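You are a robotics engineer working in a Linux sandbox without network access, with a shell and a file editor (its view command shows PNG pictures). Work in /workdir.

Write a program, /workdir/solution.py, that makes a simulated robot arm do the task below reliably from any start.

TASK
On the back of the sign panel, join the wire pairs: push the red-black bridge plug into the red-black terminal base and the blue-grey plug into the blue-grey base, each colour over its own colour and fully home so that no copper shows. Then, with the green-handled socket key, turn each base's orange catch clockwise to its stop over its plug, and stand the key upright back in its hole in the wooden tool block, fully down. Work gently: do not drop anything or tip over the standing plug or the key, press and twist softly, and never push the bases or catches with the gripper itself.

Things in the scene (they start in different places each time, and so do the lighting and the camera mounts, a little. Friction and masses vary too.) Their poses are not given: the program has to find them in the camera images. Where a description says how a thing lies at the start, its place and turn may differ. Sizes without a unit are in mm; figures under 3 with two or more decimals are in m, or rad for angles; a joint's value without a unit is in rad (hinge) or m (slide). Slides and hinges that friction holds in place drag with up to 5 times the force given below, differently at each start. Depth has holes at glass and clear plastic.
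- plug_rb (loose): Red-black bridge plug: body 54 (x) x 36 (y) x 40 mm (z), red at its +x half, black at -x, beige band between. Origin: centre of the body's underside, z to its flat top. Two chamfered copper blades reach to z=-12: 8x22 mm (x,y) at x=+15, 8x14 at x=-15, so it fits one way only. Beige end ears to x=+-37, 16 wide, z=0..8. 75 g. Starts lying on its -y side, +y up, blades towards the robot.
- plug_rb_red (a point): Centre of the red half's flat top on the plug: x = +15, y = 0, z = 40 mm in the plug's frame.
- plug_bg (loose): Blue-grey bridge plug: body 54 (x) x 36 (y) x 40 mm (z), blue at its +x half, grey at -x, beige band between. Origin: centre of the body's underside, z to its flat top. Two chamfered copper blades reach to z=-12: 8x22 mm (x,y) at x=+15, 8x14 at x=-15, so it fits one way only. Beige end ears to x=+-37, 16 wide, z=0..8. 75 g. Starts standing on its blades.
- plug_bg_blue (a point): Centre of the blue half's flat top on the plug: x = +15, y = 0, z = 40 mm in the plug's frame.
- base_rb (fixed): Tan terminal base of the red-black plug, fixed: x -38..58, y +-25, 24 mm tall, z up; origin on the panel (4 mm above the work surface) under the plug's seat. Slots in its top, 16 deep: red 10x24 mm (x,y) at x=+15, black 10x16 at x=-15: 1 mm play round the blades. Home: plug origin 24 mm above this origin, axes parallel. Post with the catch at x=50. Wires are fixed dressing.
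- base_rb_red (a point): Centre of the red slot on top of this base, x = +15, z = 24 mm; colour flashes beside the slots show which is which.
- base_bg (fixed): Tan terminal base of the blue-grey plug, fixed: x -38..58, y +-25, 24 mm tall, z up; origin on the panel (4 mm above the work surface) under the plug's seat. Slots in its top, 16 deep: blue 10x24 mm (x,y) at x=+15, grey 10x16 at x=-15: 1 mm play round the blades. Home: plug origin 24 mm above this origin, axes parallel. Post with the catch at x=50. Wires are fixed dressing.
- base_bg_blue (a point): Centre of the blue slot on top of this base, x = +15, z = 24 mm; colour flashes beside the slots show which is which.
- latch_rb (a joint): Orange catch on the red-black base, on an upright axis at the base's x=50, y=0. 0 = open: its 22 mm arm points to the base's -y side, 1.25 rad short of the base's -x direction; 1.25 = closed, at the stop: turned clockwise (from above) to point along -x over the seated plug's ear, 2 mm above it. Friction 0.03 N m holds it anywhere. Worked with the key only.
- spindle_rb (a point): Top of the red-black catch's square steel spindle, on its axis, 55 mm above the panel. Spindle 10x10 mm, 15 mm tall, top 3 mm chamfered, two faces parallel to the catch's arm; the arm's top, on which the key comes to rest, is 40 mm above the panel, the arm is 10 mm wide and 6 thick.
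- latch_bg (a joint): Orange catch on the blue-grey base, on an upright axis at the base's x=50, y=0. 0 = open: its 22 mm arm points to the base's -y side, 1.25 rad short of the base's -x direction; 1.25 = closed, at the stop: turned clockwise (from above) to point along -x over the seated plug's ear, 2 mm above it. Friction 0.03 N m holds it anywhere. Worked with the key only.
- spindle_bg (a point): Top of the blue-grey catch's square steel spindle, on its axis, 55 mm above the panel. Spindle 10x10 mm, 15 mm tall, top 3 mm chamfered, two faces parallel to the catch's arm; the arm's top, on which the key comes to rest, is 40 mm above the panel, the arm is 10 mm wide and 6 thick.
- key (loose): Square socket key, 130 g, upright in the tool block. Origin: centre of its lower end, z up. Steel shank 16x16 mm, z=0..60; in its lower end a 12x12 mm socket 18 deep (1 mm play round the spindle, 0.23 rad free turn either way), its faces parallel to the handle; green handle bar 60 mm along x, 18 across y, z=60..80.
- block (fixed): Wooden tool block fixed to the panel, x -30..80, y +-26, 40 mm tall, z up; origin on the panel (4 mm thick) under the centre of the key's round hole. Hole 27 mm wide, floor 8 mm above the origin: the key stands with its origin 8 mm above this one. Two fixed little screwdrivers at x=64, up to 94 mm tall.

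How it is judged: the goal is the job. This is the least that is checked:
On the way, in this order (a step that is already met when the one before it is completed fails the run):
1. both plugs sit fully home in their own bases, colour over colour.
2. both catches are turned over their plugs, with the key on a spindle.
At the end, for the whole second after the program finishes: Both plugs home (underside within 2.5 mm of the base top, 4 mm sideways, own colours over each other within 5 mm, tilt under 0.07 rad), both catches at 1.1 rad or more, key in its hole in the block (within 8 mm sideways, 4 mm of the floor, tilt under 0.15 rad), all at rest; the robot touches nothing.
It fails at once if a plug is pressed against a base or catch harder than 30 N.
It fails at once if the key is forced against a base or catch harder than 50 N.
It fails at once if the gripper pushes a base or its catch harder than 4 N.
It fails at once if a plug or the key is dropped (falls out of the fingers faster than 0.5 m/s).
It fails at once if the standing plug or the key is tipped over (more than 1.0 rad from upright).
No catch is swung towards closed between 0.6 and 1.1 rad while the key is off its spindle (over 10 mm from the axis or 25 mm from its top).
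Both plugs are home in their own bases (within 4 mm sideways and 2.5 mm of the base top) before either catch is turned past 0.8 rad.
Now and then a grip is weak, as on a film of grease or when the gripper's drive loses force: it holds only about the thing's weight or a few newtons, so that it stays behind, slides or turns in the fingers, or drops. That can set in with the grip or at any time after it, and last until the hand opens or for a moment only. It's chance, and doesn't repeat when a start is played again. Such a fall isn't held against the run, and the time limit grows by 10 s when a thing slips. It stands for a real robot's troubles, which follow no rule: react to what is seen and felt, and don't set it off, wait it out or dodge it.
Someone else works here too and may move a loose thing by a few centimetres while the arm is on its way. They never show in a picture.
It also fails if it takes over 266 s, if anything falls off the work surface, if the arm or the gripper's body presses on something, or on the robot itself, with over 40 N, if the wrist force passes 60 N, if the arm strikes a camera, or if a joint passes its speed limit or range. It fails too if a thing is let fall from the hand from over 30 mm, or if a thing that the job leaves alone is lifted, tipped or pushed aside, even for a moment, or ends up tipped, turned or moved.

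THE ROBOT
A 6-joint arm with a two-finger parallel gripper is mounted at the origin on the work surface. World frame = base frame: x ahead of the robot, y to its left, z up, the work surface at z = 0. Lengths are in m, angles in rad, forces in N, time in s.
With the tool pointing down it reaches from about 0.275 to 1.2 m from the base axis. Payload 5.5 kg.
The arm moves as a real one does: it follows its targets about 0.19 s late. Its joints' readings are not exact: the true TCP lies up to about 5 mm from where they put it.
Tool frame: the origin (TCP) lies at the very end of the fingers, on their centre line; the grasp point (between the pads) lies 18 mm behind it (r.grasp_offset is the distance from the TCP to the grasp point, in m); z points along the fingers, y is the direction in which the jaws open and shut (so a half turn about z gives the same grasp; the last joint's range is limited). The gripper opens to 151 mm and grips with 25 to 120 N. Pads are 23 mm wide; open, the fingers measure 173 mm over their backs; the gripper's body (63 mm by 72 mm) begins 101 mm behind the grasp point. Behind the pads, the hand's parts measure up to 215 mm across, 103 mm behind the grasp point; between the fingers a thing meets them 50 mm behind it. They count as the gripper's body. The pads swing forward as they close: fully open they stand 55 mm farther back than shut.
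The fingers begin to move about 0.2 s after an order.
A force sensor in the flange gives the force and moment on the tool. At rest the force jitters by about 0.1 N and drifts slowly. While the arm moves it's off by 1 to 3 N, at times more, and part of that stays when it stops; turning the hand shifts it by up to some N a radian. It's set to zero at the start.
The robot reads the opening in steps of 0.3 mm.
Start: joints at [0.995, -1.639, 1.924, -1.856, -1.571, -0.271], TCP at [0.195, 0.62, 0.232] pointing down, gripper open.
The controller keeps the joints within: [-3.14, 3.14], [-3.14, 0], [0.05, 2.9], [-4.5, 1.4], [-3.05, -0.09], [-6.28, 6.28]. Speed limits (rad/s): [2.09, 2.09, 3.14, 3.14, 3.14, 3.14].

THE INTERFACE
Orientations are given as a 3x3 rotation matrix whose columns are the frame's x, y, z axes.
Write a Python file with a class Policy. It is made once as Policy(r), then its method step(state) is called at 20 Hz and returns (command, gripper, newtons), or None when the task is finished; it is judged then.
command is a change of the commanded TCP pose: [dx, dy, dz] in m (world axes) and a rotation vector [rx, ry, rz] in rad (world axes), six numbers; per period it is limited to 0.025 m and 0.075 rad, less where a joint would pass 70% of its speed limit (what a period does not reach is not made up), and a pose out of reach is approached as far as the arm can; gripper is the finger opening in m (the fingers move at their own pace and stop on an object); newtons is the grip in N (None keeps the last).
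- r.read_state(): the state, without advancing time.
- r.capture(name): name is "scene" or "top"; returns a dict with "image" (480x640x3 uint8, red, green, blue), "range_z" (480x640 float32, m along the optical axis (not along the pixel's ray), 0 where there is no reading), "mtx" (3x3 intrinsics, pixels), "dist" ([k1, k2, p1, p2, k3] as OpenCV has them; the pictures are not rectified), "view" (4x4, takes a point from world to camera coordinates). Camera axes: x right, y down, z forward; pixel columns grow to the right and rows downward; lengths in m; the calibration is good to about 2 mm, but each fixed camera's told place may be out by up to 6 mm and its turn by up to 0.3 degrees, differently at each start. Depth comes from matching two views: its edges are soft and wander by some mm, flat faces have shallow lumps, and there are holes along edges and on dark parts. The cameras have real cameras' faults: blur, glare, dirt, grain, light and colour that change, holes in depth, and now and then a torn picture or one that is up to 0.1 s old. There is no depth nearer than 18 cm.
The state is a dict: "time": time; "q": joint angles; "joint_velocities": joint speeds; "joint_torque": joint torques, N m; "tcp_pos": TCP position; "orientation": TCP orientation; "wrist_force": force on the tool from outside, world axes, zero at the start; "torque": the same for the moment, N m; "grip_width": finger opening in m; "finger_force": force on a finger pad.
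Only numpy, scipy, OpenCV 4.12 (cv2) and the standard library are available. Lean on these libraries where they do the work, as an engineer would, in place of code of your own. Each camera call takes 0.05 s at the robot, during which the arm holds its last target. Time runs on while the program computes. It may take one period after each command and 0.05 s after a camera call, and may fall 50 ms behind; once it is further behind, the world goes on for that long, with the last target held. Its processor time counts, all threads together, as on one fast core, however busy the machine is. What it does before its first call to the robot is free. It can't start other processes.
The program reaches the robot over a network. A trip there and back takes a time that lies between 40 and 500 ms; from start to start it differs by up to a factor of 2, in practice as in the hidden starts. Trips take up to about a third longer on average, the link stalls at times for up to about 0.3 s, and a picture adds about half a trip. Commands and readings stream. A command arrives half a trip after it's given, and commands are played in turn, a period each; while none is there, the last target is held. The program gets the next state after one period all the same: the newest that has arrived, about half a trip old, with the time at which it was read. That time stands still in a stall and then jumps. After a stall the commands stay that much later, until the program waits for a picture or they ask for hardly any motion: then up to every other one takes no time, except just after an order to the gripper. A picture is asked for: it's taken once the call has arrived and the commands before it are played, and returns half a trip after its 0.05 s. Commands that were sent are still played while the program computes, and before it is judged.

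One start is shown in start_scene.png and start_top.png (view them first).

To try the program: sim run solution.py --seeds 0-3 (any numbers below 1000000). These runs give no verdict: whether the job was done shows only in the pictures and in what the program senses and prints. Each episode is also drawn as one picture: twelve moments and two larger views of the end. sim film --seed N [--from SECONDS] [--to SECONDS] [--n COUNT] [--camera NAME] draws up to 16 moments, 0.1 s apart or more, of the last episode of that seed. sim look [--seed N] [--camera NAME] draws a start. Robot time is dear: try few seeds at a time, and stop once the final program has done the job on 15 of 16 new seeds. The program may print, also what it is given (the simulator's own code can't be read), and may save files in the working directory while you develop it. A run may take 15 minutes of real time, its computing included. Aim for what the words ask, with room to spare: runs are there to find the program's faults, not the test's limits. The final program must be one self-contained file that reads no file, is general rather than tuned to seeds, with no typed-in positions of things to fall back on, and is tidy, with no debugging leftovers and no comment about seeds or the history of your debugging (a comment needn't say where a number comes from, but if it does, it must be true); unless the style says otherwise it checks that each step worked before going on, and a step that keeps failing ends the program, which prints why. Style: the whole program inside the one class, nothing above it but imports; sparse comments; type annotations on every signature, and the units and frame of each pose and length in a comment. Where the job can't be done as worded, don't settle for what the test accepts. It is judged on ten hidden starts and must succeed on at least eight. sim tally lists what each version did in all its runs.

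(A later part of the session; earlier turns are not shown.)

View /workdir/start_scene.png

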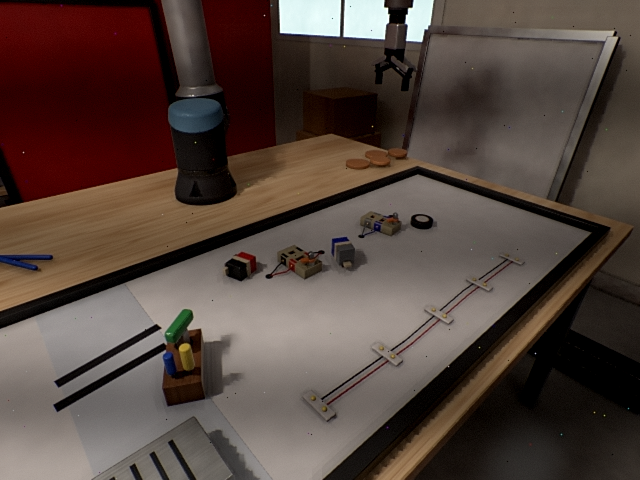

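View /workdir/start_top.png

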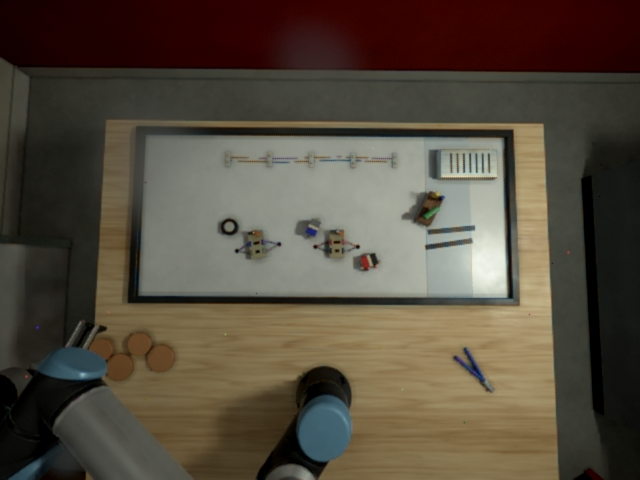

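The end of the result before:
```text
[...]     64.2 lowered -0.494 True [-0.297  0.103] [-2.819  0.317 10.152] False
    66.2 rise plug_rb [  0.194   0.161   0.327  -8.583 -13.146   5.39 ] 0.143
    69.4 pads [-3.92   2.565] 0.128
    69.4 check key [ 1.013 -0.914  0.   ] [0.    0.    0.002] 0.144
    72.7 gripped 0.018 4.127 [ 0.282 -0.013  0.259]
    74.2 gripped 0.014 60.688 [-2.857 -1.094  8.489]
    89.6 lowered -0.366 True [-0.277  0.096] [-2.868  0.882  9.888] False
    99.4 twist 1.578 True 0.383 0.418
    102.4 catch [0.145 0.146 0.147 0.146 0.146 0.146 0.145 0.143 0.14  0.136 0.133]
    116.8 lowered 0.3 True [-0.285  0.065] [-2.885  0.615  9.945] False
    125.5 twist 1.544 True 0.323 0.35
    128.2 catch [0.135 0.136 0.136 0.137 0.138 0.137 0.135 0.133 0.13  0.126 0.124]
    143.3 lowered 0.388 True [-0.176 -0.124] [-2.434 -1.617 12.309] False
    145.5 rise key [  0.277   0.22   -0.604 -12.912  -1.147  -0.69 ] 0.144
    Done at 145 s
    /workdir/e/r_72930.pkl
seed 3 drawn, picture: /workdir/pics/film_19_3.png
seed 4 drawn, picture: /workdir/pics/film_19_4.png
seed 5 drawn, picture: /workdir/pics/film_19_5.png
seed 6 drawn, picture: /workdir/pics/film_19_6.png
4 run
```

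```bash
cd /workdir; cat > tw.py <<'E'
import pickle,sys,numpy as np,cv2
im=np.full((900,1600,3),255,np.uint8);k=0
for f in sys.argv[1:]:
    log,_=pickle.load(open(f,'rb'))
    F=np.array([np.linalg.norm(l['wrist_force']-l['zero']) if any(w in l['what'] for w in('lower','relax','fingers')) else 0 for l in log]);i=F.argmax();print(f,F[i].round(1),log[i]['time'],log[i]['what'])
    F=np.array([np.linalg.norm(np.subtract(b['wrist_force'],a['wrist_force'])) for a,b in zip(log,log[3:])]);i=F.argmax();print('  jump',F[i].round(1),log[i]['time'],log[i]['what'])
    seg=[];cur=[]
    for l in log:
        if 'twist' in l['what']: cur.append(l)
        elif cur: seg.append(cur);cur=[]
    for c in seg:
        ox,oy=(k%4)*400,(k//4)*450+330;k+=1
        for key,col in ((lambda l:l['torque'][2]-c[0]['torque'][2],(255,0,0)),(lambda l:np.clip(l['joint_torque'][5],-.1,.4),(0,0,255))):
            cv2.polylines(im,[np.array([[ox+(l['q'][5]-c[0]['q'][5])*240,oy-key(l)*750] for l in c[:-6]],np.int32)],False,col)
        cv2.line(im,(ox,oy),(ox+390,oy),(0,0,0))
cv2.imwrite('z0.png',im)
E
python3 tw.py e/r_75457.pkl e/r_70437.pkl e/r_74076.pkl e/r_72930.pkl; grep -E "load|lowered|SLIP|^seed" o.txt | cut -c1-100
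```

View /workdir/z0.png

```text
e/r_75457.pkl 25.5 13.725 persist/touch_panel/lower
  jump 12.7 14.375 persist/touch_panel/lift/glide
e/r_70437.pkl 28.7 49.2583 persist/seat_plug/fetch/pick/grip/fingers
  jump 28.9 49.1083 persist/seat_plug/fetch/pick/grip/fingers
e/r_74076.pkl 29.6 44.65 persist/seat_plug/fetch/pick/grip/fingers
  jump 29.6 44.5 persist/seat_plug/fetch/pick/grip/fingers
e/r_72930.pkl 28.8 19.5417 persist/seat_plug/fetch/pick/grip/fingers
  jump 29.0 19.3917 persist/seat_plug/fetch/pick/grip/fingers
seed 3: ran (156.13 s, 7.55 s of it while the program computed)
    25.9 load pin  [ 2.771 -2.739  0.275  1.325  0.462  1.987] 0.144
    25.9 load free [ 1.8   -1.531 -0.083  1.311  1.053  8.564] 0.141
    27.8 load pin  [ 0.636 -0.898  0.221 -0.217  0.335  1.184] 0.152
    27.8 load free [-0.03  -0.007 -0.03  -0.472  0.936 15.28 ] 0.149
    40.7 lowered -0.051 True [-0.285 -0.05 ] [-2.891 -0.707 11.736] False
    53.5 load pin  [-0.315  0.585  2.48  -1.055  1.314  3.183] 0.133
    53.5 load free [-0.509  0.747  2.304 -1.153  1.334  7.636] 0.134
    56.1 load pin  [ 0.268 -0.221  0.37  -0.539  0.028  3.454] 0.141
    56.1 load free [ 0.056 -0.062  0.125 -0.68  -0.026 11.262] 0.142
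    69.7 lowered -0.522 True [-0.209  0.128] [-2.666  1.729  8.977] False
    81.7 load pin  [ 0.892 -3.591  0.245  0.391  0.406 -2.164] 0.132
    81.7 load free [-0.217 -2.136 -0.049  0.448  1.007 -3.993] 0.13
    83.5 load pin  [ 0.324 -0.446 -0.229 -0.361 -0.254 -0.096] 0.128
    83.5 load free [ 0.652 -1.198 -0.054 -0.512 -0.498 -1.444] 0.129
    94.7 lowered 0.061 True [ 0.012 -0.142] [-1.891 -0.497  9.71 ] False
    110.3 load pin  [-1.966  2.012  0.021 -0.308  0.001  1.952] 0.164
    110.3 load free [-2.057  2.113  0.027 -0.383  0.101  3.538] 0.162
    112.3 load pin  [-0.541  0.319 -0.161  0.019 -0.18  -6.204] 0.181
    112.3 load free [ -0.367   0.194  -0.022   0.111  -0.218 -10.3  ] 0.18
    123.1 lowered -0.072 True [-0.309  0.08 ] [-3.484  0.656 10.318] False
    139.8 load pin  [ 3.771 -1.909 -0.382  0.705 -0.333  2.494] 0.127
    139.8 load free [ 4.14  -2.282 -0.14   0.788  0.283  8.505] 0.131
    141.6 load pin  [-0.954  1.25  -0.321  0.009 -0.454  2.299] 0.15
    141.6 load free [ 0.151 -0.551 -0.021 -0.724 -1.489 21.112] 0.149
    152.0 lowered 0.254 True [-0.22  -0.144] [-2.842 -1.698 12.628] False
seed 4: ran (152.97 s, 8.87 s of it while the program computed)
    23.9 load pin  [-1.921  1.752  0.256 -0.262  0.3   -2.803] 0.173
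    23.9 load free [ -2.27    2.086   0.026  -0.324   0.602 -18.728] 0.173
    26.1 load pin  [-0.048 -0.189  0.275  0.333  0.362 -4.037] 0.181
    26.1 load free [ -0.437   0.164  -0.009   0.25    0.709 -31.907] 0.181
    40.8 lowered 3.54 False [0. 0.] [-0.048 -0.163  2.721] True
    54.2 load pin  [ 3.767 -1.739  1.078 -2.174  1.889  1.484] 0.147
    54.2 load free [ 3.47  -0.797  1.165 -2.482  2.623  4.105] 0.148
    56.6 load pin  [ 0.136 -0.025  0.428 -0.481  0.216  1.42 ] 0.141
    56.6 load free [-0.245  0.489  0.115 -0.604  0.357  1.909] 0.143
    69.3 lowered -0.302 True [-0.314  0.264] [-2.54   2.007 12.813] False
    81.6 load pin  [ 2.425 -2.006  0.235 -2.379  0.359 -1.348] 0.135
    81.6 load free [ 1.875 -1.508 -0.052 -2.442  0.732 -2.701] 0.134
    83.5 load pin  [-0.352  0.2    0.045 -0.138  0.071 -2.145] 0.142
    83.5 load free [-0.475  0.274 -0.007 -0.059  0.143 -3.985] 0.141
    93.8 lowered -0.053 True [-0.285 -0.104] [-2.803  0.487 10.254] False
    108.9 load pin  [ 0.787 -1.032 -0.161  0.024 -0.159  2.792] 0.148
    108.9 load free [ 0.879 -1.152 -0.051 -0.029 -0.159  4.157] 0.148
    110.8 load pin  [ 0.05   0.194 -0.206 -0.083 -0.23  -0.595] 0.129
    110.8 load free [ 0.39  -0.266 -0.038 -0.061 -0.414 -0.754] 0.132
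    120.8 lowered 0.158 True [-0.222  0.076] [-2.691  0.968 10.446] False
    137.0 load pin  [-1.225  2.084  0.092 -0.126  0.077  8.271] 0.141
    137.0 load free [-1.301  2.16   0.018 -0.326  0.133 11.395] 0.141
    139.0 load pin  [ 0.086  0.057  0.174  0.246  0.248 -1.667] 0.162
    139.0 load free [-0.459  0.337 -0.015  0.255  0.527 -3.12 ] 0.16
    148.9 lowered 0.303 True [-0.336  0.27 ] [-3.359  2.632 12.72 ] False
seed 5: ran (147.58 s, 9.32 s of it while the program computed)
    24.3 load pin  [ 3.679 -5.304  0.635 -1.283  0.953 -1.3  ] 0.146
    24.3 load free [ 2.376 -3.026 -0.1   -1.009  2.037 -4.742] 0.141
    26.1 load pin  [ 0.253 -1.486  0.237 -0.43   0.355  0.724] 0.17
    26.1 load free [-0.494 -0.149 -0.027 -0.306  1.054  5.998] 0.168
    37.1 lowered -0.146 True [-0.287 -0.018] [-2.63  -0.246  9.777] False
    49.3 load pin  [ 1.075 -1.233  1.884  1.276  1.788 -2.682] 0.142
    49.3 load free [ 0.81  -0.308  2.27   1.435  2.785 -8.993] 0.143
    51.5 load pin  [ 0.03   0.387  0.469 -0.087  0.794 -0.614] 0.153
    51.5 load free [-0.302  0.77   0.174 -0.082  0.856 -1.539] 0.155
    63.0 lowered -0.453 True [-0.341  0.185] [-2.498  0.756 11.415] False
    73.9 load pin  [-2.637 -1.448 -0.022  0.502 -0.002  7.972] 0.182
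    73.9 load free [-2.732 -1.362 -0.02   0.054  0.022 19.059] 0.18
    75.9 load pin  [-0.012  0.463 -0.032 -0.142 -0.021  0.872] 0.165
    75.9 load free [-0.068  0.644 -0.014 -0.143  0.064  0.405] 0.165
    85.8 lowered -0.18 True [-0.034 -0.435] [-1.727 -1.237  9.926] False
    100.9 load pin  [-1.931  3.954  0.035 -0.043 -0.032 -0.652] 0.179
    100.9 load free [-1.52   3.622  0.061 -0.118 -0.41  -1.034] 0.179
    102.7 load pin  [ 0.393  0.096 -0.256 -0.016 -0.286 -0.956] 0.173
    102.7 load free [ 0.826 -0.326 -0.046  0.066 -0.466 -3.399] 0.175
    112.0 lowered 0.317 True [-0.226  0.044] [-2.93   0.747 11.001] False
    127.4 load pin  [ 3.893 -3.164  0.038 -0.719  0.228 -1.254] 0.168
    127.4 load free [ 2.351 -0.683 -0.088 -0.754  1.617 -3.061] 0.166
    129.1 load pin  [ 0.695 -1.455 -0.151  0.556 -0.111 -2.607] 0.173
    129.1 load free [  0.589  -0.897  -0.047   3.426   2.931 -82.765] 0.186
    138.2 lowered 0.235 True [-0.221 -0.197] [-2.61  -2.174 11.787] False
seed 6: ran (147.42 s, 8.05 s of it while the program computed)
    22.8 load pin  [ 0.608 -0.73   0.38   1.44   0.492  7.209] 0.124
    22.8 load free [-0.031 -0.084 -0.002  1.442  0.983 24.137] 0.122
    24.8 load pin  [ 0.025  0.244  0.215 -0.014  0.278  6.253] 0.151
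    24.8 load free [-0.234  0.534  0.008 -0.279  0.908 30.16 ] 0.149
    36.9 lowered -0.325 True [-0.351  0.147] [-3.006  1.397 10.283] False
    49.4 load pin  [ 2.546 -1.086  2.126 -2.05   0.58   2.816] 0.142
    49.4 load free [ 2.388 -0.994  2.033 -2.353  0.53   8.863] 0.143
    51.8 load pin  [ 0.006 -0.195  0.218 -0.314  0.042 -0.267] 0.135
    51.8 load free [-0.135  0.002  0.066 -0.357  0.08   0.32 ] 0.136
    64.2 lowered -0.494 True [-0.297  0.103] [-2.819  0.317 10.152] False
    77.9 load pin  [  2.435  -2.453  -0.092  -2.739  -0.047 -10.097] 0.112
    77.9 load free [  2.116  -1.884  -0.054  -2.783   0.513 -19.271] 0.111
    80.0 load pin  [-0.027  0.075 -0.192 -0.14  -0.235  1.136] 0.116
    80.0 load free [ 0.377 -0.406 -0.021 -0.232 -0.576  3.509] 0.117
    89.6 lowered -0.366 True [-0.277  0.096] [-2.868  0.882  9.888] False
    105.1 load pin  [-0.69   0.472  0.278  0.048  0.351 -4.797] 0.093
    105.1 load free [-1.134  1.1    0.027  0.19   0.637 -8.122] 0.092
    107.0 load pin  [ 0.165 -0.123  0.122 -0.189  0.169  0.553] 0.1
    107.0 load free [-0.14   0.342 -0.009 -0.183  0.413  0.863] 0.098
    116.8 lowered 0.3 True [-0.285  0.065] [-2.885  0.615  9.945] False
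    131.4 load pin  [ 1.526 -1.923 -0.123 -0.123 -0.086 -1.862] 0.12
    131.4 load free [ 1.379 -1.908 -0.06   0.346  0.012 -9.316] 0.12
    133.2 load pin  [-1.026  1.014 -0.389  0.325 -0.506  0.299] 0.134
    133.2 load free [ 0.523 -1.143 -0.052  0.4   -1.866  1.19 ] 0.125
    143.3 lowered 0.388 True [-0.176 -0.124] [-2.434 -1.617 12.309] False
seed 3 drawn, picture: /workdir/pics/film_19_3.png
seed 4 drawn, picture: /workdir/pics/film_19_4.png
seed 5 drawn, picture: /workdir/pics/film_19_5.png
seed 6 drawn, picture: /workdir/pics/film_19_6.png
```

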